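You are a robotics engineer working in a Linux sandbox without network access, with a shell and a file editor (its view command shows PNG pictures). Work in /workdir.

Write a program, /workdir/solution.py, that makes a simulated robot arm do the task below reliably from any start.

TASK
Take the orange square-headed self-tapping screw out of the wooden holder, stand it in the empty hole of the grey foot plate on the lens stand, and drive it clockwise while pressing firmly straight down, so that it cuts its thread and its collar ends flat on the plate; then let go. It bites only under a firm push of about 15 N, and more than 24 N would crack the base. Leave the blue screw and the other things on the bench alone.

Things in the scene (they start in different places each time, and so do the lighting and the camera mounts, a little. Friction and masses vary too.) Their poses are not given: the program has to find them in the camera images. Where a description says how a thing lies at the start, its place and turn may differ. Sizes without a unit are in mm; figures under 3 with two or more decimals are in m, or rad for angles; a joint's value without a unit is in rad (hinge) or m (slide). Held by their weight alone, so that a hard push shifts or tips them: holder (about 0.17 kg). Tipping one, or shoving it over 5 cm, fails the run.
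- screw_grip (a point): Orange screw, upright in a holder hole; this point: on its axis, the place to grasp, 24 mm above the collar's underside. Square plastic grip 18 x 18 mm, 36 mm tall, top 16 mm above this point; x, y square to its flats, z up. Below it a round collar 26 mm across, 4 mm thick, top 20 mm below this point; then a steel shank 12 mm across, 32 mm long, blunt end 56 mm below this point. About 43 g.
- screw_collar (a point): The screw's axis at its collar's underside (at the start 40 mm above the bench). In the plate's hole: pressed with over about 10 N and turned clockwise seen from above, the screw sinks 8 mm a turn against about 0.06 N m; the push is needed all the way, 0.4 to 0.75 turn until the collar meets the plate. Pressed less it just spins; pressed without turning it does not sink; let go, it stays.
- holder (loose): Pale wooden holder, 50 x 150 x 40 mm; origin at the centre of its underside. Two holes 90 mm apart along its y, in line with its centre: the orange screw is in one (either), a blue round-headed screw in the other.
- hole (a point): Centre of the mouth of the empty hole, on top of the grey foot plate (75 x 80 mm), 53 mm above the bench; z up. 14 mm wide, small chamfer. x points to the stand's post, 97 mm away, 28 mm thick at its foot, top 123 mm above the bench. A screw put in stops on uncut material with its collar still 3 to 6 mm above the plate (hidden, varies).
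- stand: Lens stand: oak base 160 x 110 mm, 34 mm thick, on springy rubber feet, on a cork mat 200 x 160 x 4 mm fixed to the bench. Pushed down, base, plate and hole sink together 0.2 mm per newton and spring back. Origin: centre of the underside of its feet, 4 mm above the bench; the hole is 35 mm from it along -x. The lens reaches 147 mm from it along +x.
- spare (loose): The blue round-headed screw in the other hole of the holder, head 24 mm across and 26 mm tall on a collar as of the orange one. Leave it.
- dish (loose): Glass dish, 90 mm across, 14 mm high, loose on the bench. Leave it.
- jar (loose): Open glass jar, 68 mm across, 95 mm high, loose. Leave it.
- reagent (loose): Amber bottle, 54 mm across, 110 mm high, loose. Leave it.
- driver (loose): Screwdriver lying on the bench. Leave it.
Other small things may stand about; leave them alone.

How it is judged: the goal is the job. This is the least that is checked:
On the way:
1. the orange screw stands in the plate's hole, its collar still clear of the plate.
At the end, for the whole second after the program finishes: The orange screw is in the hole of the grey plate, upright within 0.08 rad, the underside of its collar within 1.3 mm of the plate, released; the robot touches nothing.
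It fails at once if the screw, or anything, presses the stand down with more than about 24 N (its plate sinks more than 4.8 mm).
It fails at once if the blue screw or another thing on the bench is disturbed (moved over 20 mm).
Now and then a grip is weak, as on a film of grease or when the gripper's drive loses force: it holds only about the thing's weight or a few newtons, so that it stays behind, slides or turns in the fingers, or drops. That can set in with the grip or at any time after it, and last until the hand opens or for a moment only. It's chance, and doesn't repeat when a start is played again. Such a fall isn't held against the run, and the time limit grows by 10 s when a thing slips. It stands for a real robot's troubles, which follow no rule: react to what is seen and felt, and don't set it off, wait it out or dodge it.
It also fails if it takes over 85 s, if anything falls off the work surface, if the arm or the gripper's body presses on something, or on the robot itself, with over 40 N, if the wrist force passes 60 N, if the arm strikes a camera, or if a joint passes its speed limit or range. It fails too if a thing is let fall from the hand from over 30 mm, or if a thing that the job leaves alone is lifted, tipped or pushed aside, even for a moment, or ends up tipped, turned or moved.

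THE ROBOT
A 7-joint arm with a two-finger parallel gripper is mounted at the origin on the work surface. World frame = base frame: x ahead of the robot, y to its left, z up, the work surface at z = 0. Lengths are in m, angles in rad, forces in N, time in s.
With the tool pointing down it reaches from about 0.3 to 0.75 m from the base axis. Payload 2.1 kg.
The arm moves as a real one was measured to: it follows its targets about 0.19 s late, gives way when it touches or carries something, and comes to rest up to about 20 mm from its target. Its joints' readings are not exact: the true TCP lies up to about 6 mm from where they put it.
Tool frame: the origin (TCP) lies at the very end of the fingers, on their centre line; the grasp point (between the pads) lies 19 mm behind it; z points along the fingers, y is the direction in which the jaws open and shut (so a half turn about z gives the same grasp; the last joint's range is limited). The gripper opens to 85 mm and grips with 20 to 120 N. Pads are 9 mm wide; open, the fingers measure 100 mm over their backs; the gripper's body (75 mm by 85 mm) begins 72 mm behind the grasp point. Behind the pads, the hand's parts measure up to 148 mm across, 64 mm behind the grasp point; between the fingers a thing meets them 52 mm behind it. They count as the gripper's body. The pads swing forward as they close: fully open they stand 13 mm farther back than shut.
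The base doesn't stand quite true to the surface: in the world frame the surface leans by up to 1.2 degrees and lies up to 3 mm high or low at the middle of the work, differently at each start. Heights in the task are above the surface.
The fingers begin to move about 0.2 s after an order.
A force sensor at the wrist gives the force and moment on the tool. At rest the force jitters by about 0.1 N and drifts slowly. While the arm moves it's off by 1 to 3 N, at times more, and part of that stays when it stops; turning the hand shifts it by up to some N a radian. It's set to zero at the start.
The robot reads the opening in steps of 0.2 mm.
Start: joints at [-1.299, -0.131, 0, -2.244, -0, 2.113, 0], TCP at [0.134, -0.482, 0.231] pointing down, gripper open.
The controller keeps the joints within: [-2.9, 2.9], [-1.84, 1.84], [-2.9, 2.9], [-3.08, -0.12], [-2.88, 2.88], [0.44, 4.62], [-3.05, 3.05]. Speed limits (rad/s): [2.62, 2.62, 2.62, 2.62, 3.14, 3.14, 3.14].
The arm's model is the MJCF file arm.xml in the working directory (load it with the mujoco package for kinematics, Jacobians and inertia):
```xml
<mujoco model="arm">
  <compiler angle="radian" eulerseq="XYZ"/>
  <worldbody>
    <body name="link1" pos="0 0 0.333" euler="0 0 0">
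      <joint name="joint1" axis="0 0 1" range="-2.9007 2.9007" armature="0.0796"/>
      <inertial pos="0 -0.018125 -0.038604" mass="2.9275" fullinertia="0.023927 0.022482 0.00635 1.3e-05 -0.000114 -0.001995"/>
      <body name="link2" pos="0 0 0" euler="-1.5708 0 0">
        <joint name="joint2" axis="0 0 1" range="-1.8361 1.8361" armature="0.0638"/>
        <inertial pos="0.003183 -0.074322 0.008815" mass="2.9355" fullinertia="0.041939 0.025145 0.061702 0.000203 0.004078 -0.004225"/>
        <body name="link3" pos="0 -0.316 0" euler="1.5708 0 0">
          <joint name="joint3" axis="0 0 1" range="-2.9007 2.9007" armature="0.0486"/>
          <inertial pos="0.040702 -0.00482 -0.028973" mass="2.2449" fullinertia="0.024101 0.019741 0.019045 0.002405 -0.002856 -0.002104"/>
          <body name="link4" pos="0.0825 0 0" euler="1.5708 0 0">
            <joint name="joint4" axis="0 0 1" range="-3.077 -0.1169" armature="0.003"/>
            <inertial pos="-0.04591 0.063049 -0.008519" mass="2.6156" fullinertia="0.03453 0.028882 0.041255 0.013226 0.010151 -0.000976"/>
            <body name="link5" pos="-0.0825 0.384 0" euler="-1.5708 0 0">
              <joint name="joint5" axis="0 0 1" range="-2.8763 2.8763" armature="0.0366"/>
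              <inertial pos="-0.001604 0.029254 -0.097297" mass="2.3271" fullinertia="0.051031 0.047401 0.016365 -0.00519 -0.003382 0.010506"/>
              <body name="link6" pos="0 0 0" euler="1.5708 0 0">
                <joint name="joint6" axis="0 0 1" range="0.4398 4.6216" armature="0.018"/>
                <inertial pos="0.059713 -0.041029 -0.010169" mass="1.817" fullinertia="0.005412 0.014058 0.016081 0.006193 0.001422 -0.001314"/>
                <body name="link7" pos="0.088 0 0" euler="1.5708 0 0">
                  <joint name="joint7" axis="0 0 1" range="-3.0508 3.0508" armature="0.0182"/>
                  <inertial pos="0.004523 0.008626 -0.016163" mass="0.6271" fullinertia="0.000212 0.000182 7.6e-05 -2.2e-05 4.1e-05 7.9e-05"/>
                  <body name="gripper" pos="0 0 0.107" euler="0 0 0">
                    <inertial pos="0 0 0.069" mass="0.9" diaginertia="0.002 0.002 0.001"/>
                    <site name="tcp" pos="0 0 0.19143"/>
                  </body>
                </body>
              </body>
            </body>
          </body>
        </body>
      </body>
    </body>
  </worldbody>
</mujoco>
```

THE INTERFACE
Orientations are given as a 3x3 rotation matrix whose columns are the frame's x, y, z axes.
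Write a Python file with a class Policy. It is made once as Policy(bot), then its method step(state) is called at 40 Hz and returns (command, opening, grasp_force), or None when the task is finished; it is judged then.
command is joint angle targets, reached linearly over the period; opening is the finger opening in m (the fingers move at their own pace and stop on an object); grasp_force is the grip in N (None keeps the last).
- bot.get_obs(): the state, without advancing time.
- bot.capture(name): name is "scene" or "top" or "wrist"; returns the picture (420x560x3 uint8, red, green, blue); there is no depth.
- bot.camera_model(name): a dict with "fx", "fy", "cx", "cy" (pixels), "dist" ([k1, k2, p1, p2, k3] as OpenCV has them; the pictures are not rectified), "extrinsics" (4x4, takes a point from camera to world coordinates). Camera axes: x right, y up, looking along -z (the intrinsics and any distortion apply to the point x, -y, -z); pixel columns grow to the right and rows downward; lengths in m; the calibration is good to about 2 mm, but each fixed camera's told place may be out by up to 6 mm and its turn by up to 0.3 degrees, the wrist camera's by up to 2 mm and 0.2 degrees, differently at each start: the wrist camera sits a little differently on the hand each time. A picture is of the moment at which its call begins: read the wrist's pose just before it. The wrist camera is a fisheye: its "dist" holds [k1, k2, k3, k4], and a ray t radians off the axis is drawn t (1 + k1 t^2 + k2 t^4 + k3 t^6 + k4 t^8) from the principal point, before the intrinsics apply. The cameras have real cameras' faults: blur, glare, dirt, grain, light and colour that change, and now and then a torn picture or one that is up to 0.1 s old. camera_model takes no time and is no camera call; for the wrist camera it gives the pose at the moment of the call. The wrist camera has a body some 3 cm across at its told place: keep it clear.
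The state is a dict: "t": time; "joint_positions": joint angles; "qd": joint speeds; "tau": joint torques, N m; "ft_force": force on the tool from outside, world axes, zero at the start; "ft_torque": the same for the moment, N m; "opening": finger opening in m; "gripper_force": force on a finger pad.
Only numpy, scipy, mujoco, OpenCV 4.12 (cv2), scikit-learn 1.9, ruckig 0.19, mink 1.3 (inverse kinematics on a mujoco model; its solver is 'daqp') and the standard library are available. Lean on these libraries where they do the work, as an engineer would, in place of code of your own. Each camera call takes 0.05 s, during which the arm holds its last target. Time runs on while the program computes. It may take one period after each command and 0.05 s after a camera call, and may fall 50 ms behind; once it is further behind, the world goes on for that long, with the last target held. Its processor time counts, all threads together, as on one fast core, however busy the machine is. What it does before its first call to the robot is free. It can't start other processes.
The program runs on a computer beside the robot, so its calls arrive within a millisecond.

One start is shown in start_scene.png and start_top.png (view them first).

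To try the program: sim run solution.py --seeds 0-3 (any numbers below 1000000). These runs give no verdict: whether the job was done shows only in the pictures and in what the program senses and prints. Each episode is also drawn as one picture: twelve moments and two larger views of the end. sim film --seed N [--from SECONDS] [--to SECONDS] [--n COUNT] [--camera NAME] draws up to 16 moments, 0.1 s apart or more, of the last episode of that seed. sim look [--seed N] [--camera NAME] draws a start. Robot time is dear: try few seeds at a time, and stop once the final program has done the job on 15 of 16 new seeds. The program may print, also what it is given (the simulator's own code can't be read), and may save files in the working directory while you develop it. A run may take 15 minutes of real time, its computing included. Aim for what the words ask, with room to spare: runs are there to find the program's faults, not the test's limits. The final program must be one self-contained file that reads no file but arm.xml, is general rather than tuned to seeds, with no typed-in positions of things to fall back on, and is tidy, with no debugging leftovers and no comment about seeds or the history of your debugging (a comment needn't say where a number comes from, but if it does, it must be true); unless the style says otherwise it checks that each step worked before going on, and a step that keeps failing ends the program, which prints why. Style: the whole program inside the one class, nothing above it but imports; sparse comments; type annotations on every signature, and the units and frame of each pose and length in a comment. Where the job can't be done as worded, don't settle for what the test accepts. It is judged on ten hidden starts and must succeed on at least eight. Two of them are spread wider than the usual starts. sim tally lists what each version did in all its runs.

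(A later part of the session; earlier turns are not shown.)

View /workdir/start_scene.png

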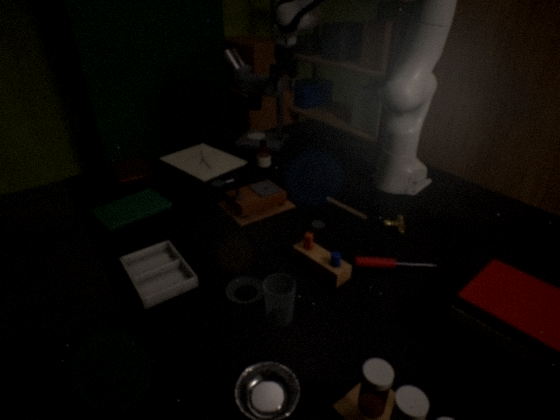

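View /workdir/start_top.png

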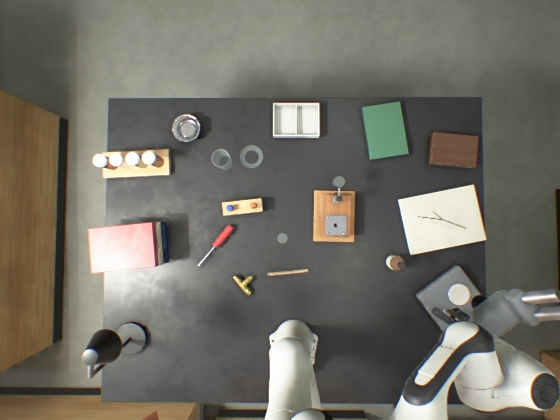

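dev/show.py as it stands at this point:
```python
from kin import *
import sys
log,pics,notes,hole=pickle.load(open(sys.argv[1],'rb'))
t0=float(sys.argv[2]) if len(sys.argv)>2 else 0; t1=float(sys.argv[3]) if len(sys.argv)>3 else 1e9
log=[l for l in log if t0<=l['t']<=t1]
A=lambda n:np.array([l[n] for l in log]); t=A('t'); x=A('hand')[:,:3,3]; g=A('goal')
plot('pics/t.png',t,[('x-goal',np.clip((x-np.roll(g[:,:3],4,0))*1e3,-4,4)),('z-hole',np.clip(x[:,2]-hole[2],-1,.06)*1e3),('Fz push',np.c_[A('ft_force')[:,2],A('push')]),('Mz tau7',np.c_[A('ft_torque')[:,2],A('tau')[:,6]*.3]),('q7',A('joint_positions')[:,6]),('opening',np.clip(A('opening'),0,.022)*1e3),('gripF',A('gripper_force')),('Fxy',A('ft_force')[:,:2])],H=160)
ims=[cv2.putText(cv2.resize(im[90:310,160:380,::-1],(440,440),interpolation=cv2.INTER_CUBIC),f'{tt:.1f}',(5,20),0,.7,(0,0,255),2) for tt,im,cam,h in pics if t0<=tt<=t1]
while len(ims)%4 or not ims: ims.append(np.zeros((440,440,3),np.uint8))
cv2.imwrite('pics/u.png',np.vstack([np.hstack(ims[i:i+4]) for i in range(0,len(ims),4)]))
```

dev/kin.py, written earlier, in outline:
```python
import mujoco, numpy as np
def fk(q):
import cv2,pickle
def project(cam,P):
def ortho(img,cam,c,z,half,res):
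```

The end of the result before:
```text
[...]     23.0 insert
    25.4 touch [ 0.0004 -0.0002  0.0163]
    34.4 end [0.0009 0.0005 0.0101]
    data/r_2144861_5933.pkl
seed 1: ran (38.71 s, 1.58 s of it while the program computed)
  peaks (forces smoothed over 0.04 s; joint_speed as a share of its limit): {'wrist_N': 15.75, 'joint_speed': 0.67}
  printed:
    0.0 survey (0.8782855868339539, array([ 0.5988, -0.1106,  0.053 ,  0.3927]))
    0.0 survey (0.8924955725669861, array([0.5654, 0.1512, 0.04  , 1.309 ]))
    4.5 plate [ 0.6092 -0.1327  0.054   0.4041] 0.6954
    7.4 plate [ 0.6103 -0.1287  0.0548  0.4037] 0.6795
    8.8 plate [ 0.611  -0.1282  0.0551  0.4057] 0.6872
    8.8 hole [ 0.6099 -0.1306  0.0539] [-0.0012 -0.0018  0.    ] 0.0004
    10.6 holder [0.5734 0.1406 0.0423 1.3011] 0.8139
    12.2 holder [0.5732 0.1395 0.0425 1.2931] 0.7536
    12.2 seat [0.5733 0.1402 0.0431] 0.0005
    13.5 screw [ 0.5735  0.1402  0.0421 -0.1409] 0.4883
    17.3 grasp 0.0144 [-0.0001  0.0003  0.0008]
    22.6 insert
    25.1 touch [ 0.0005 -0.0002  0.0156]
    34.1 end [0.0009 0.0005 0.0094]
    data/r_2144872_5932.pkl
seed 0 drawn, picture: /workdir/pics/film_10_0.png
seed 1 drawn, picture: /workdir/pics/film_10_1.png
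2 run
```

```bash
cd /workdir; python dev/show.py data/r_2144861_5933.pkl; cp pics/t.png pics/t0.png; cp pics/u.png pics/u0.png; python dev/show.py data/r_2144872_5932.pkl 22 39;  cp pics/t.png pics/t1.png; python dev/show.py data/r_2144872_5932.pkl
```

View /workdir/pics/t0.png

View /workdir/pics/t1.png

View /workdir/pics/u0.png

View /workdir/pics/u.png

View /workdir/pics/film_10_1.png

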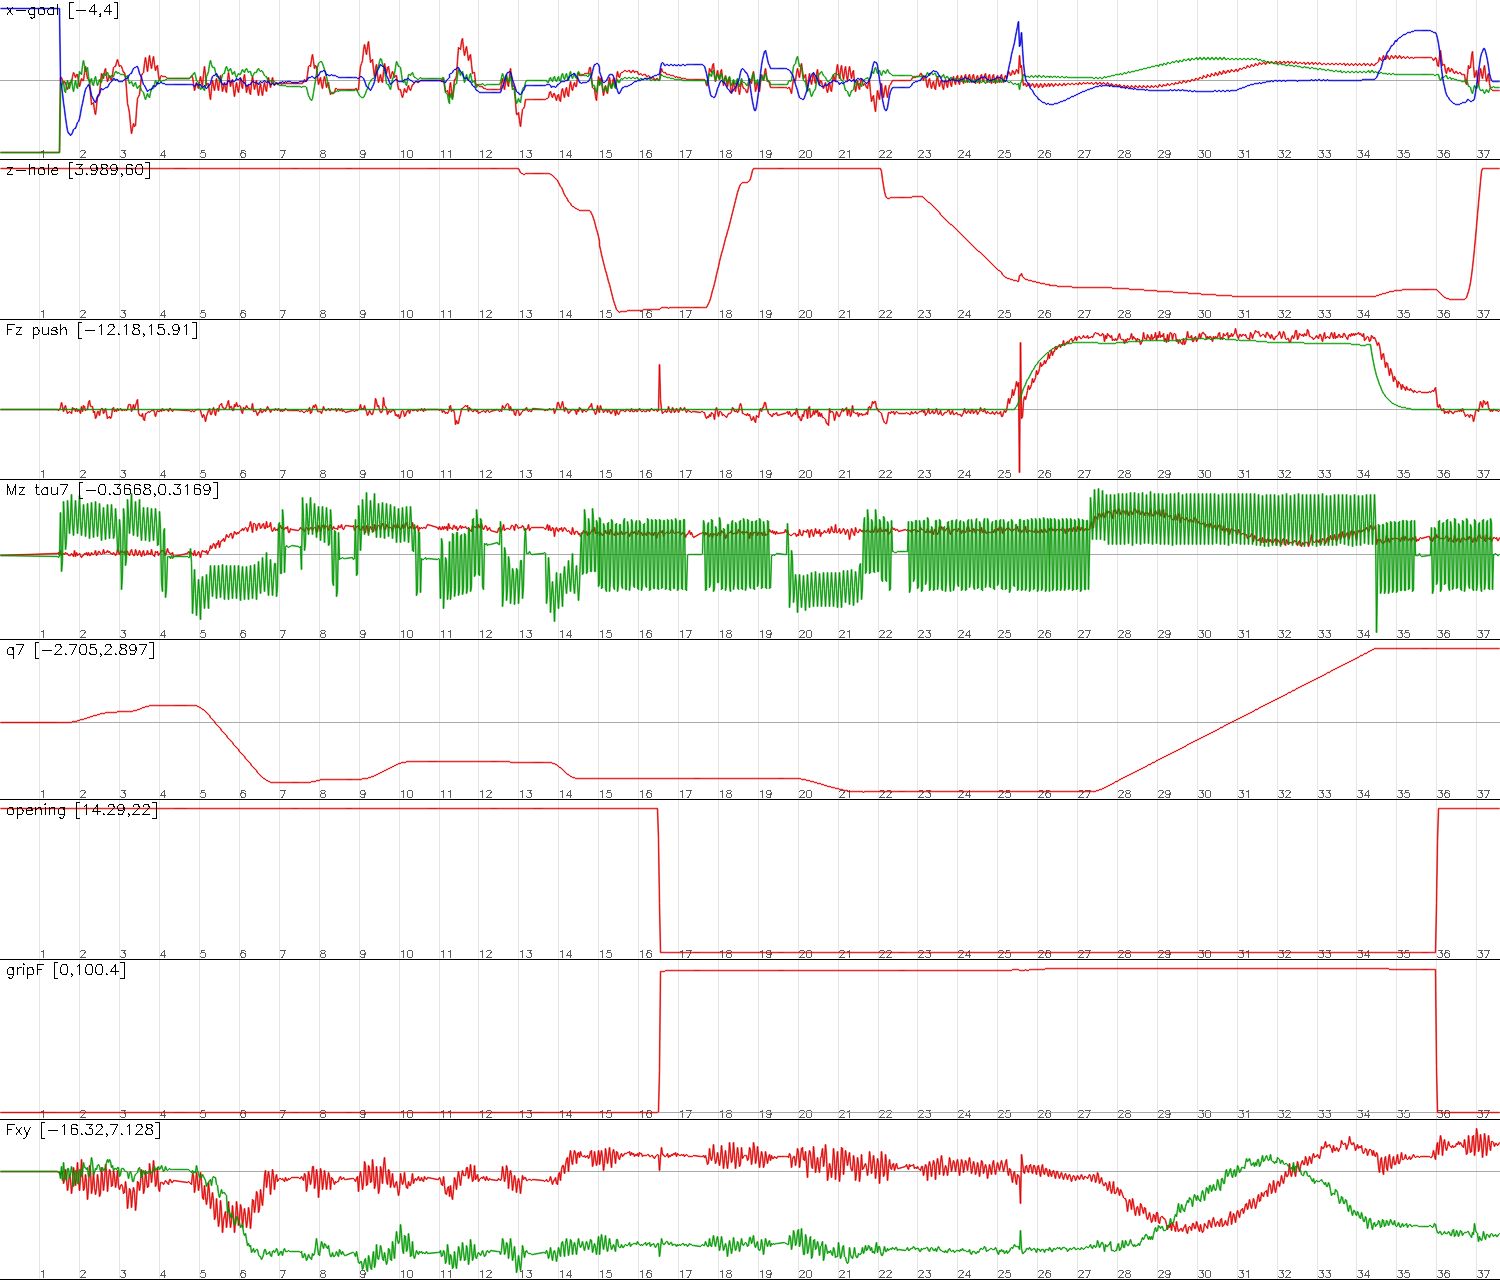

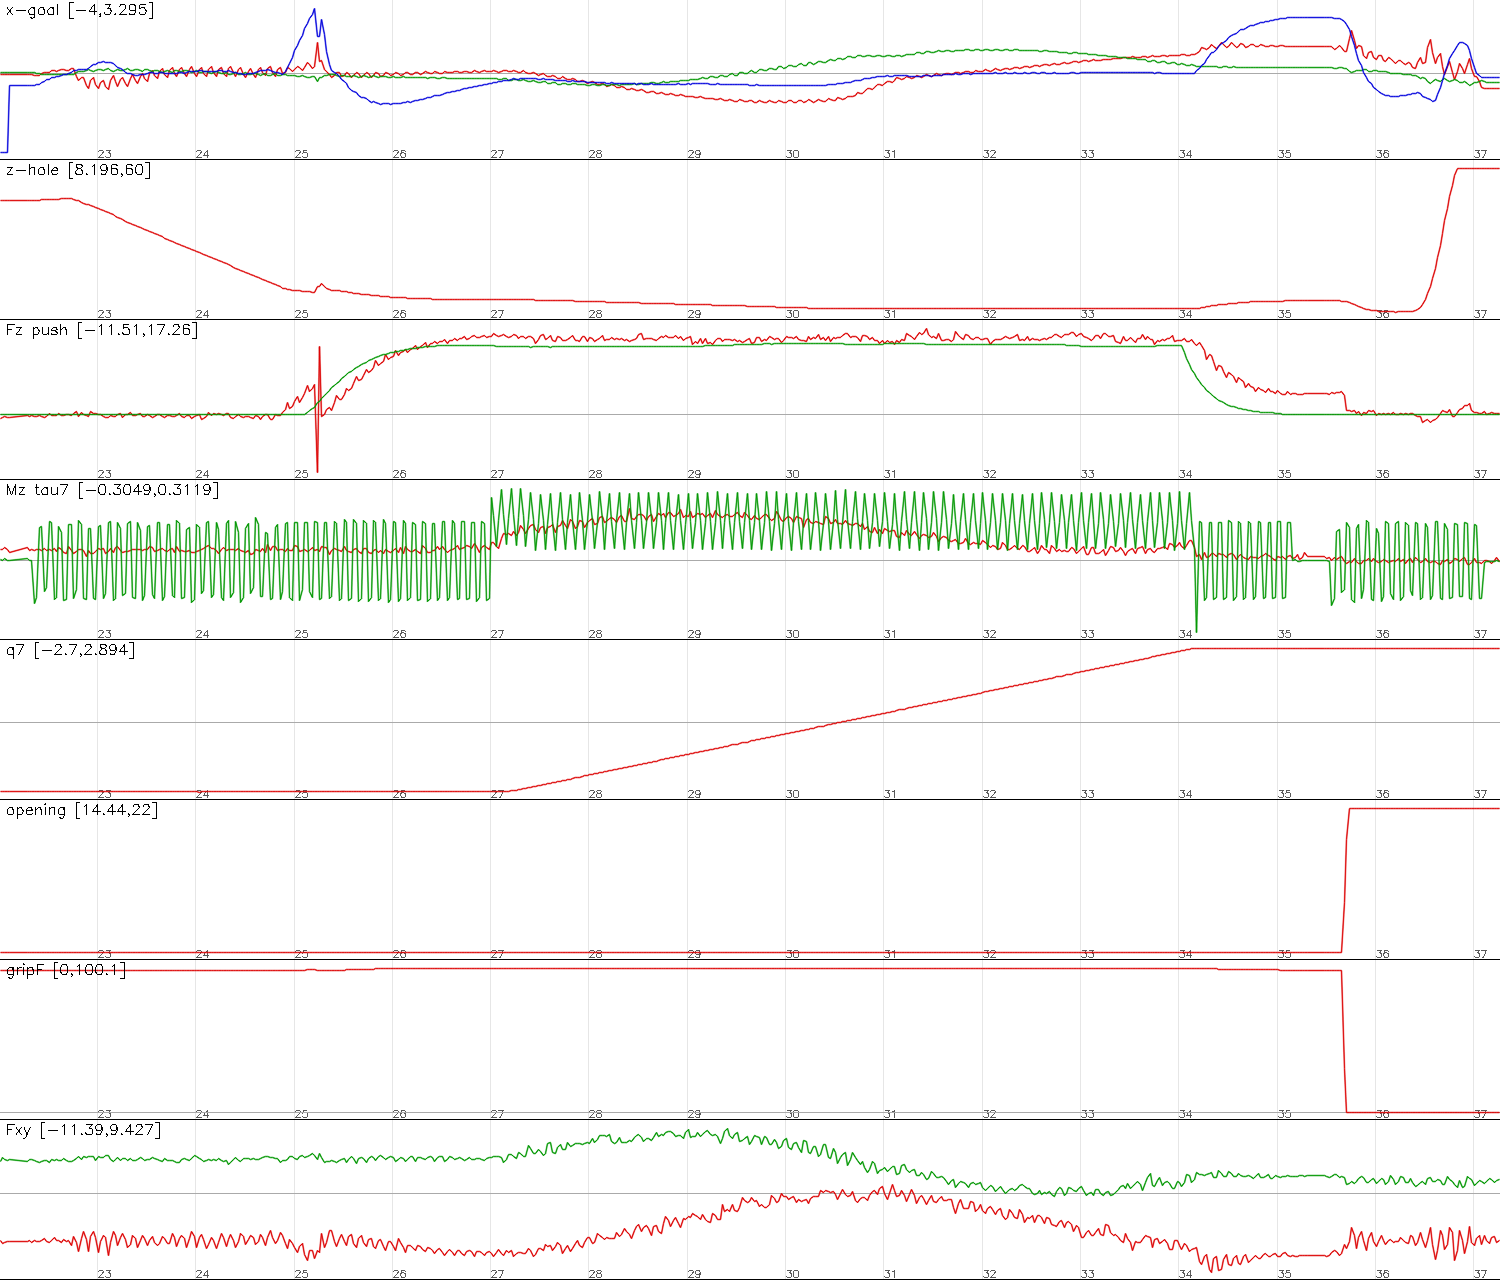

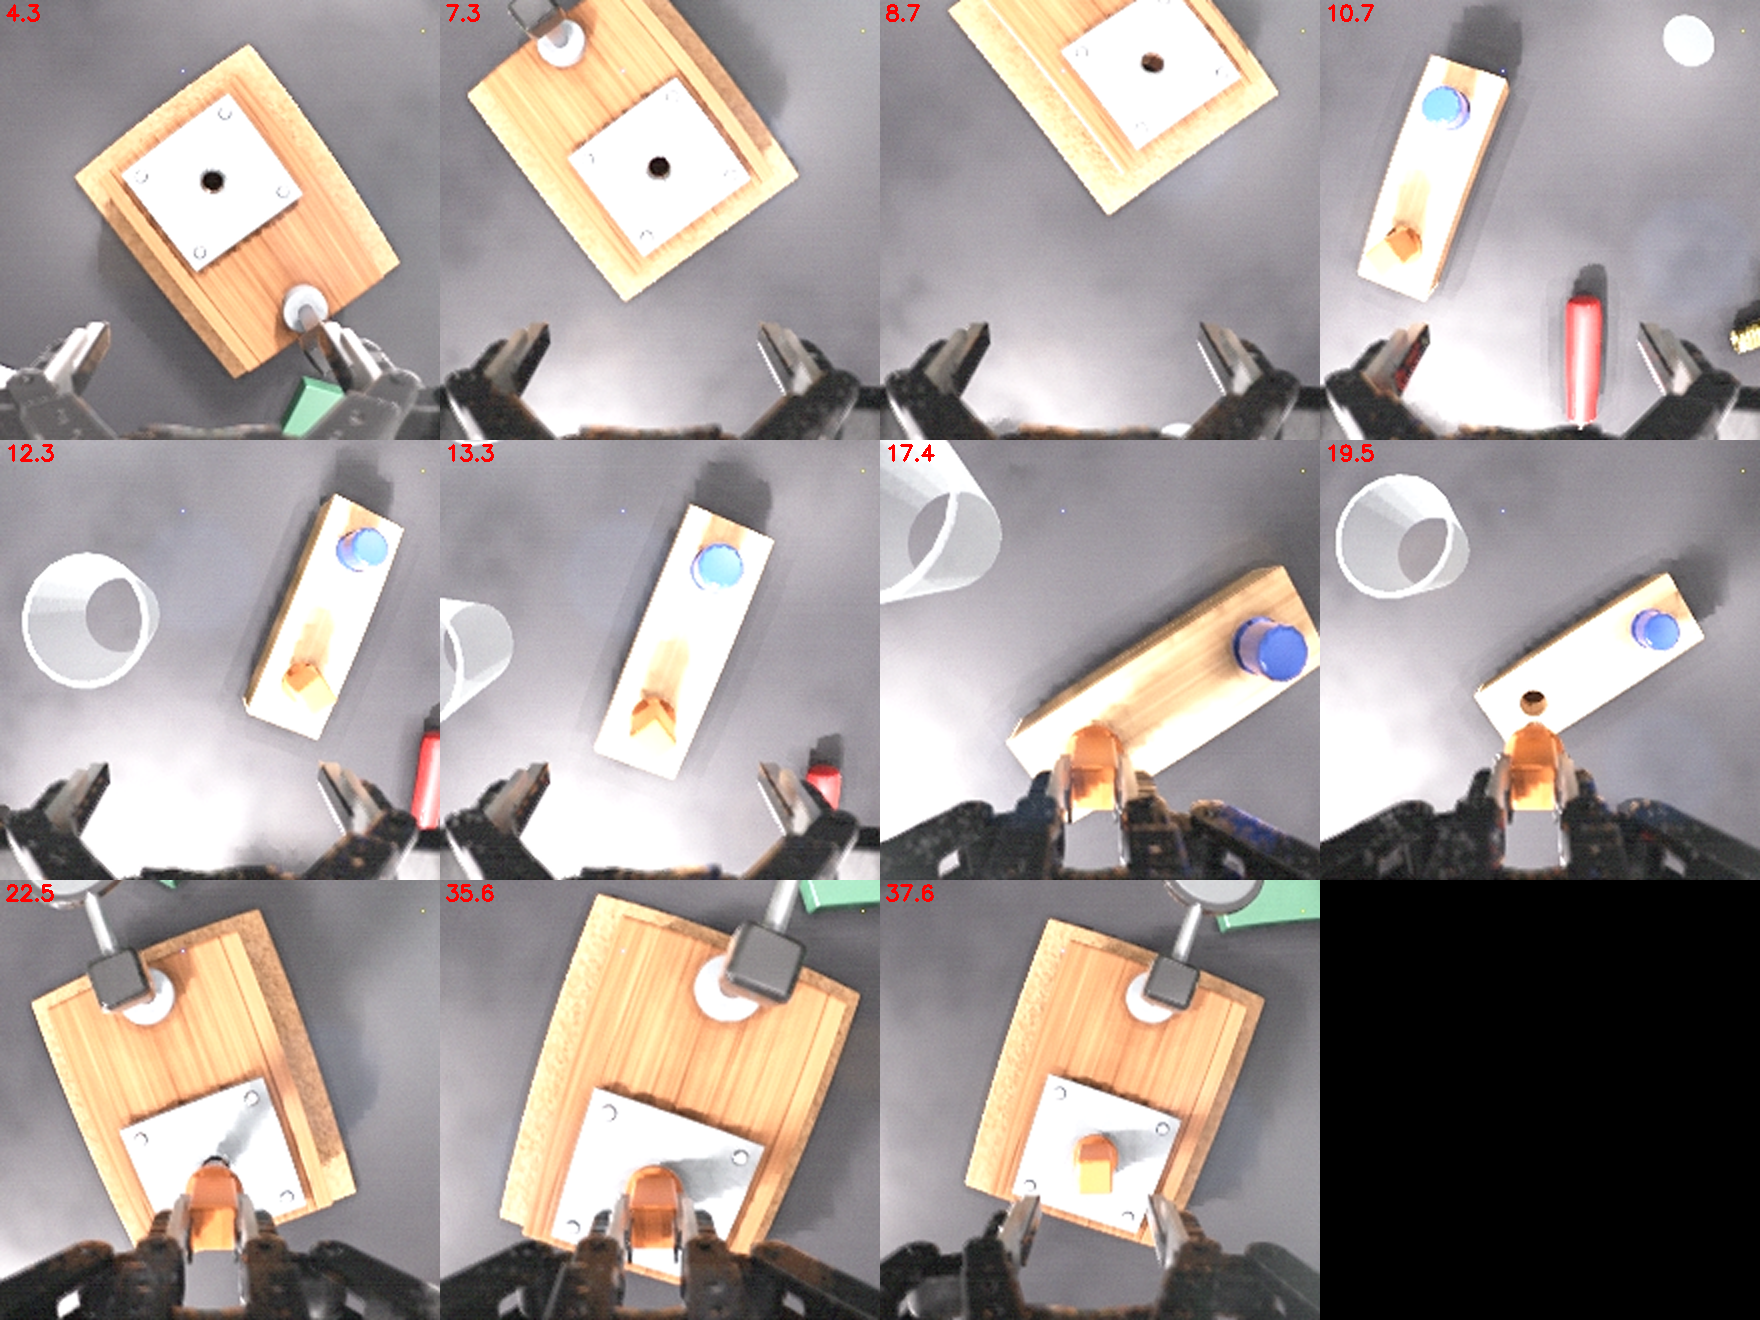

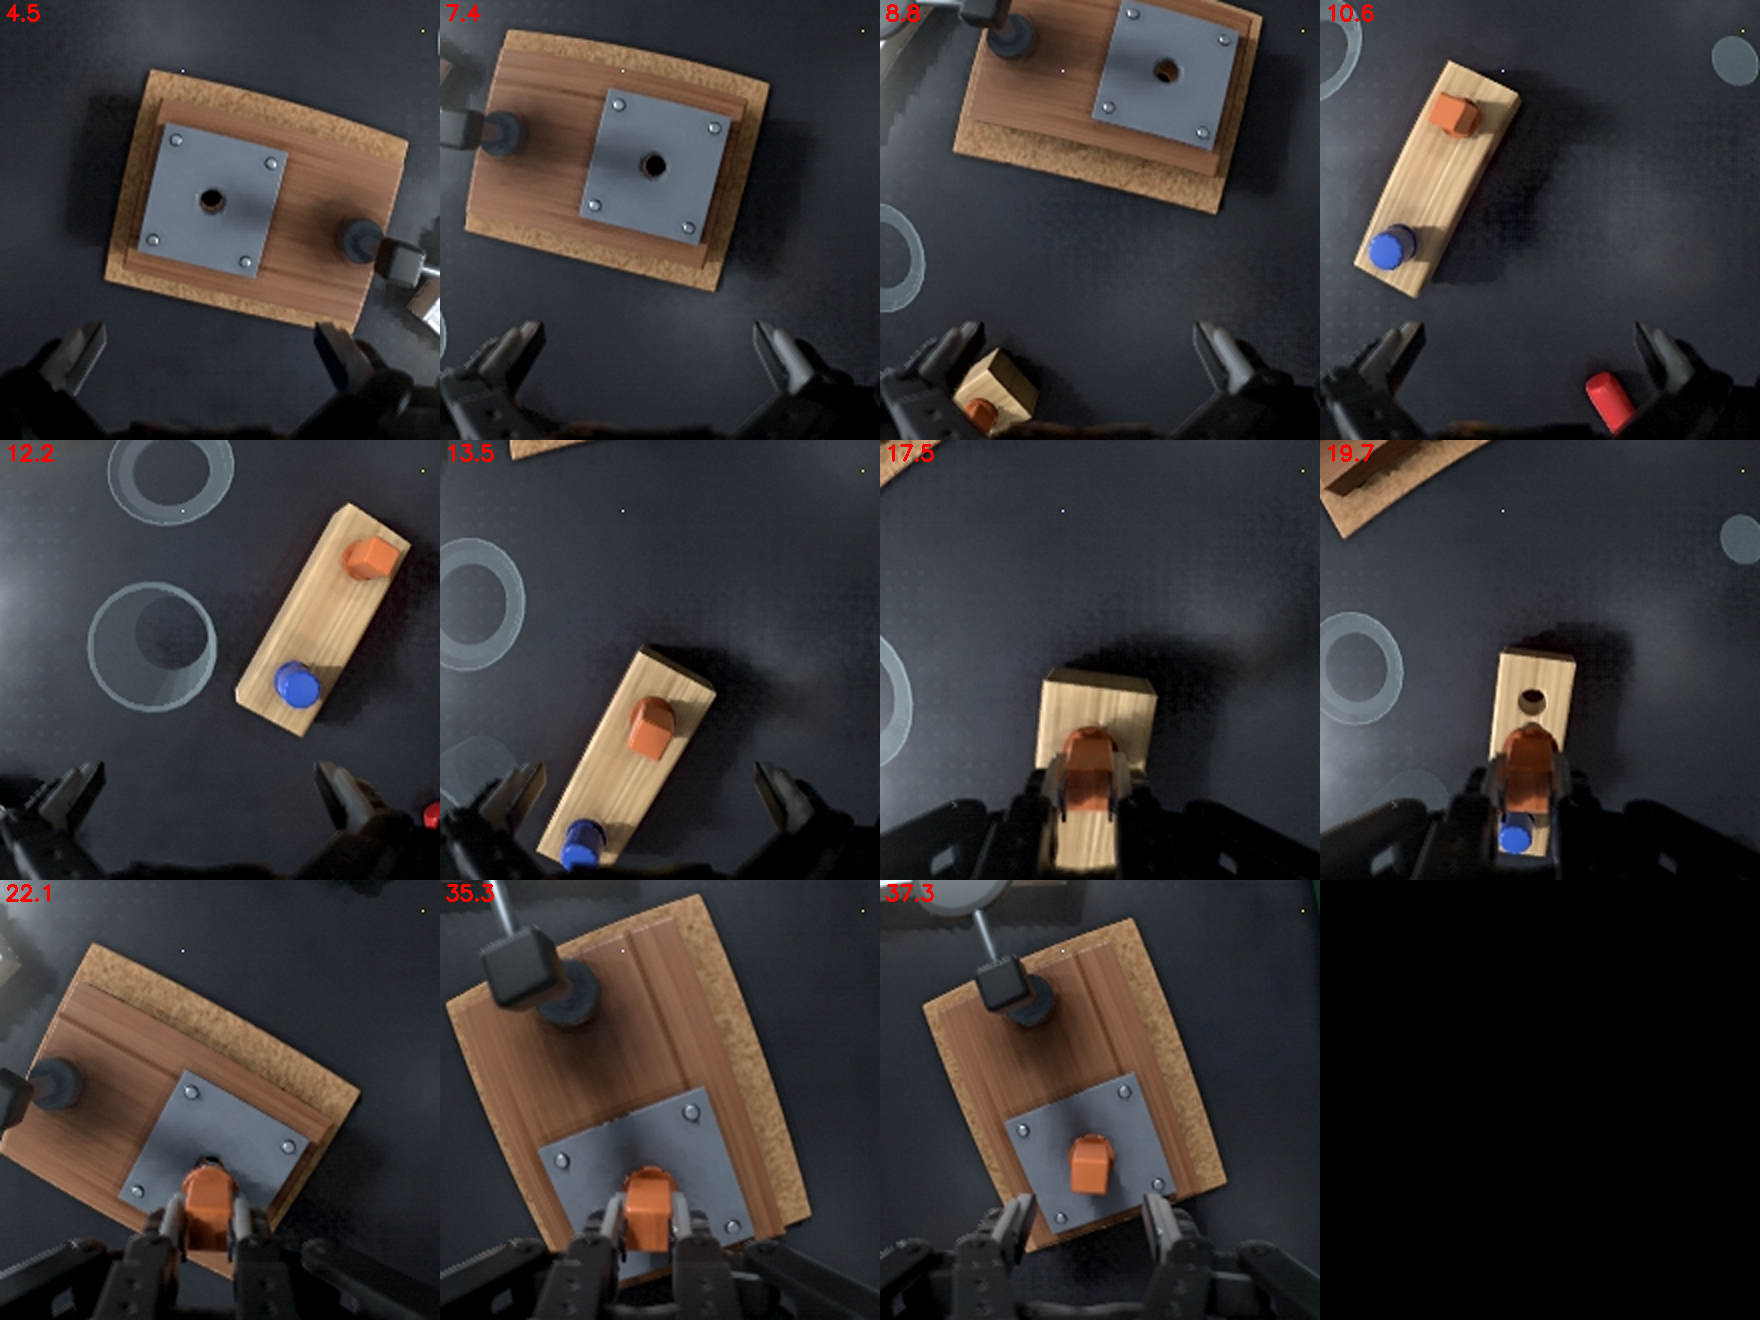

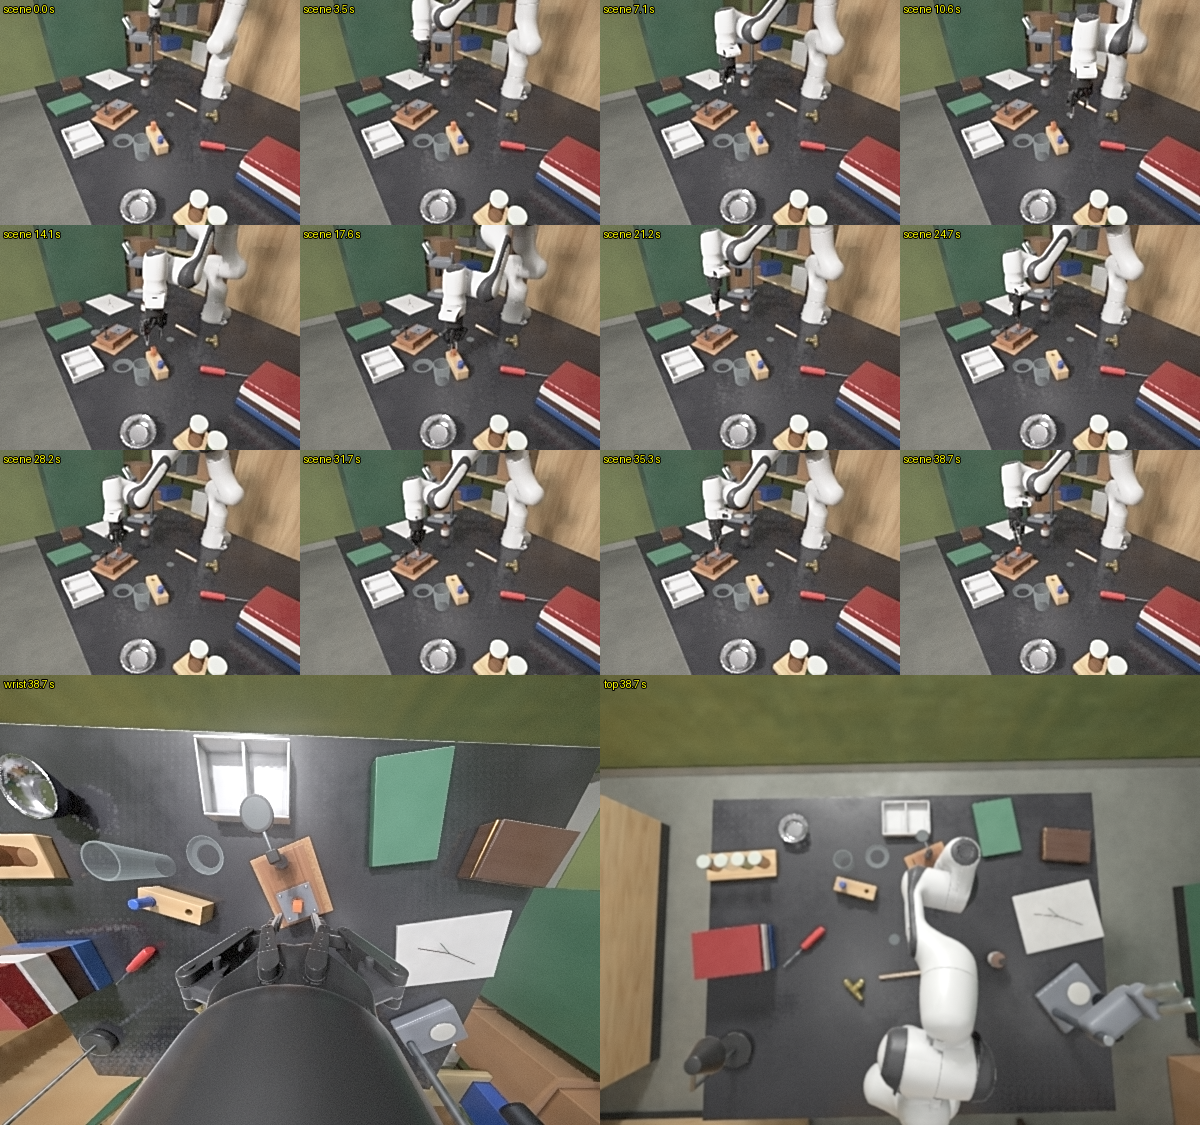

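```bash
cd /workdir; cat > dev/sink.py <<'E'
from kin import *
import sys
from scipy.ndimage import uniform_filter1d as uf
for k,f in enumerate(sys.argv[1:]):
    log,pics,notes,hole=pickle.load(open(f,'rb')); log=[l for l in log if l['push']>11]
    A=lambda n:np.array([l[n] for l in log]); z=(A('hand')[:,2,3]-hole[2])*1e3; F=uf(A('ft_force')[:,2],12)
    plot(f'pics/s{k}.png',A('t'),[('z, z+.2F, z+.2push',np.c_[z+3,z+.2*F,z+.2*A('push')])],H=300)
cv2.imwrite('pics/t.png',np.vstack([cv2.imread(f'pics/s{k}.png') for k in range(len(sys.argv)-1)]))
E
python dev/sink.py data/r_*.pkl; sim tally
```

View /workdir/pics/t.png

```text
version 1, dev/probe0.py: 6 runs, on seeds 0-5; peak wrist force 0 N, highest fall 0 mm, largest shift of a thing to be left alone 0 mm
version 2, dev/probe1.py: 2 runs, on seeds 0-1; peak wrist force 2 N, highest fall 0 mm, largest shift of a thing to be left alone 0 mm
version 3, dev/logged.py: 2 runs, on seeds 0-1; peak wrist force 16 N, highest fall 0 mm, largest shift of a thing to be left alone 0 mm
The program as it stands hasn't run.
```

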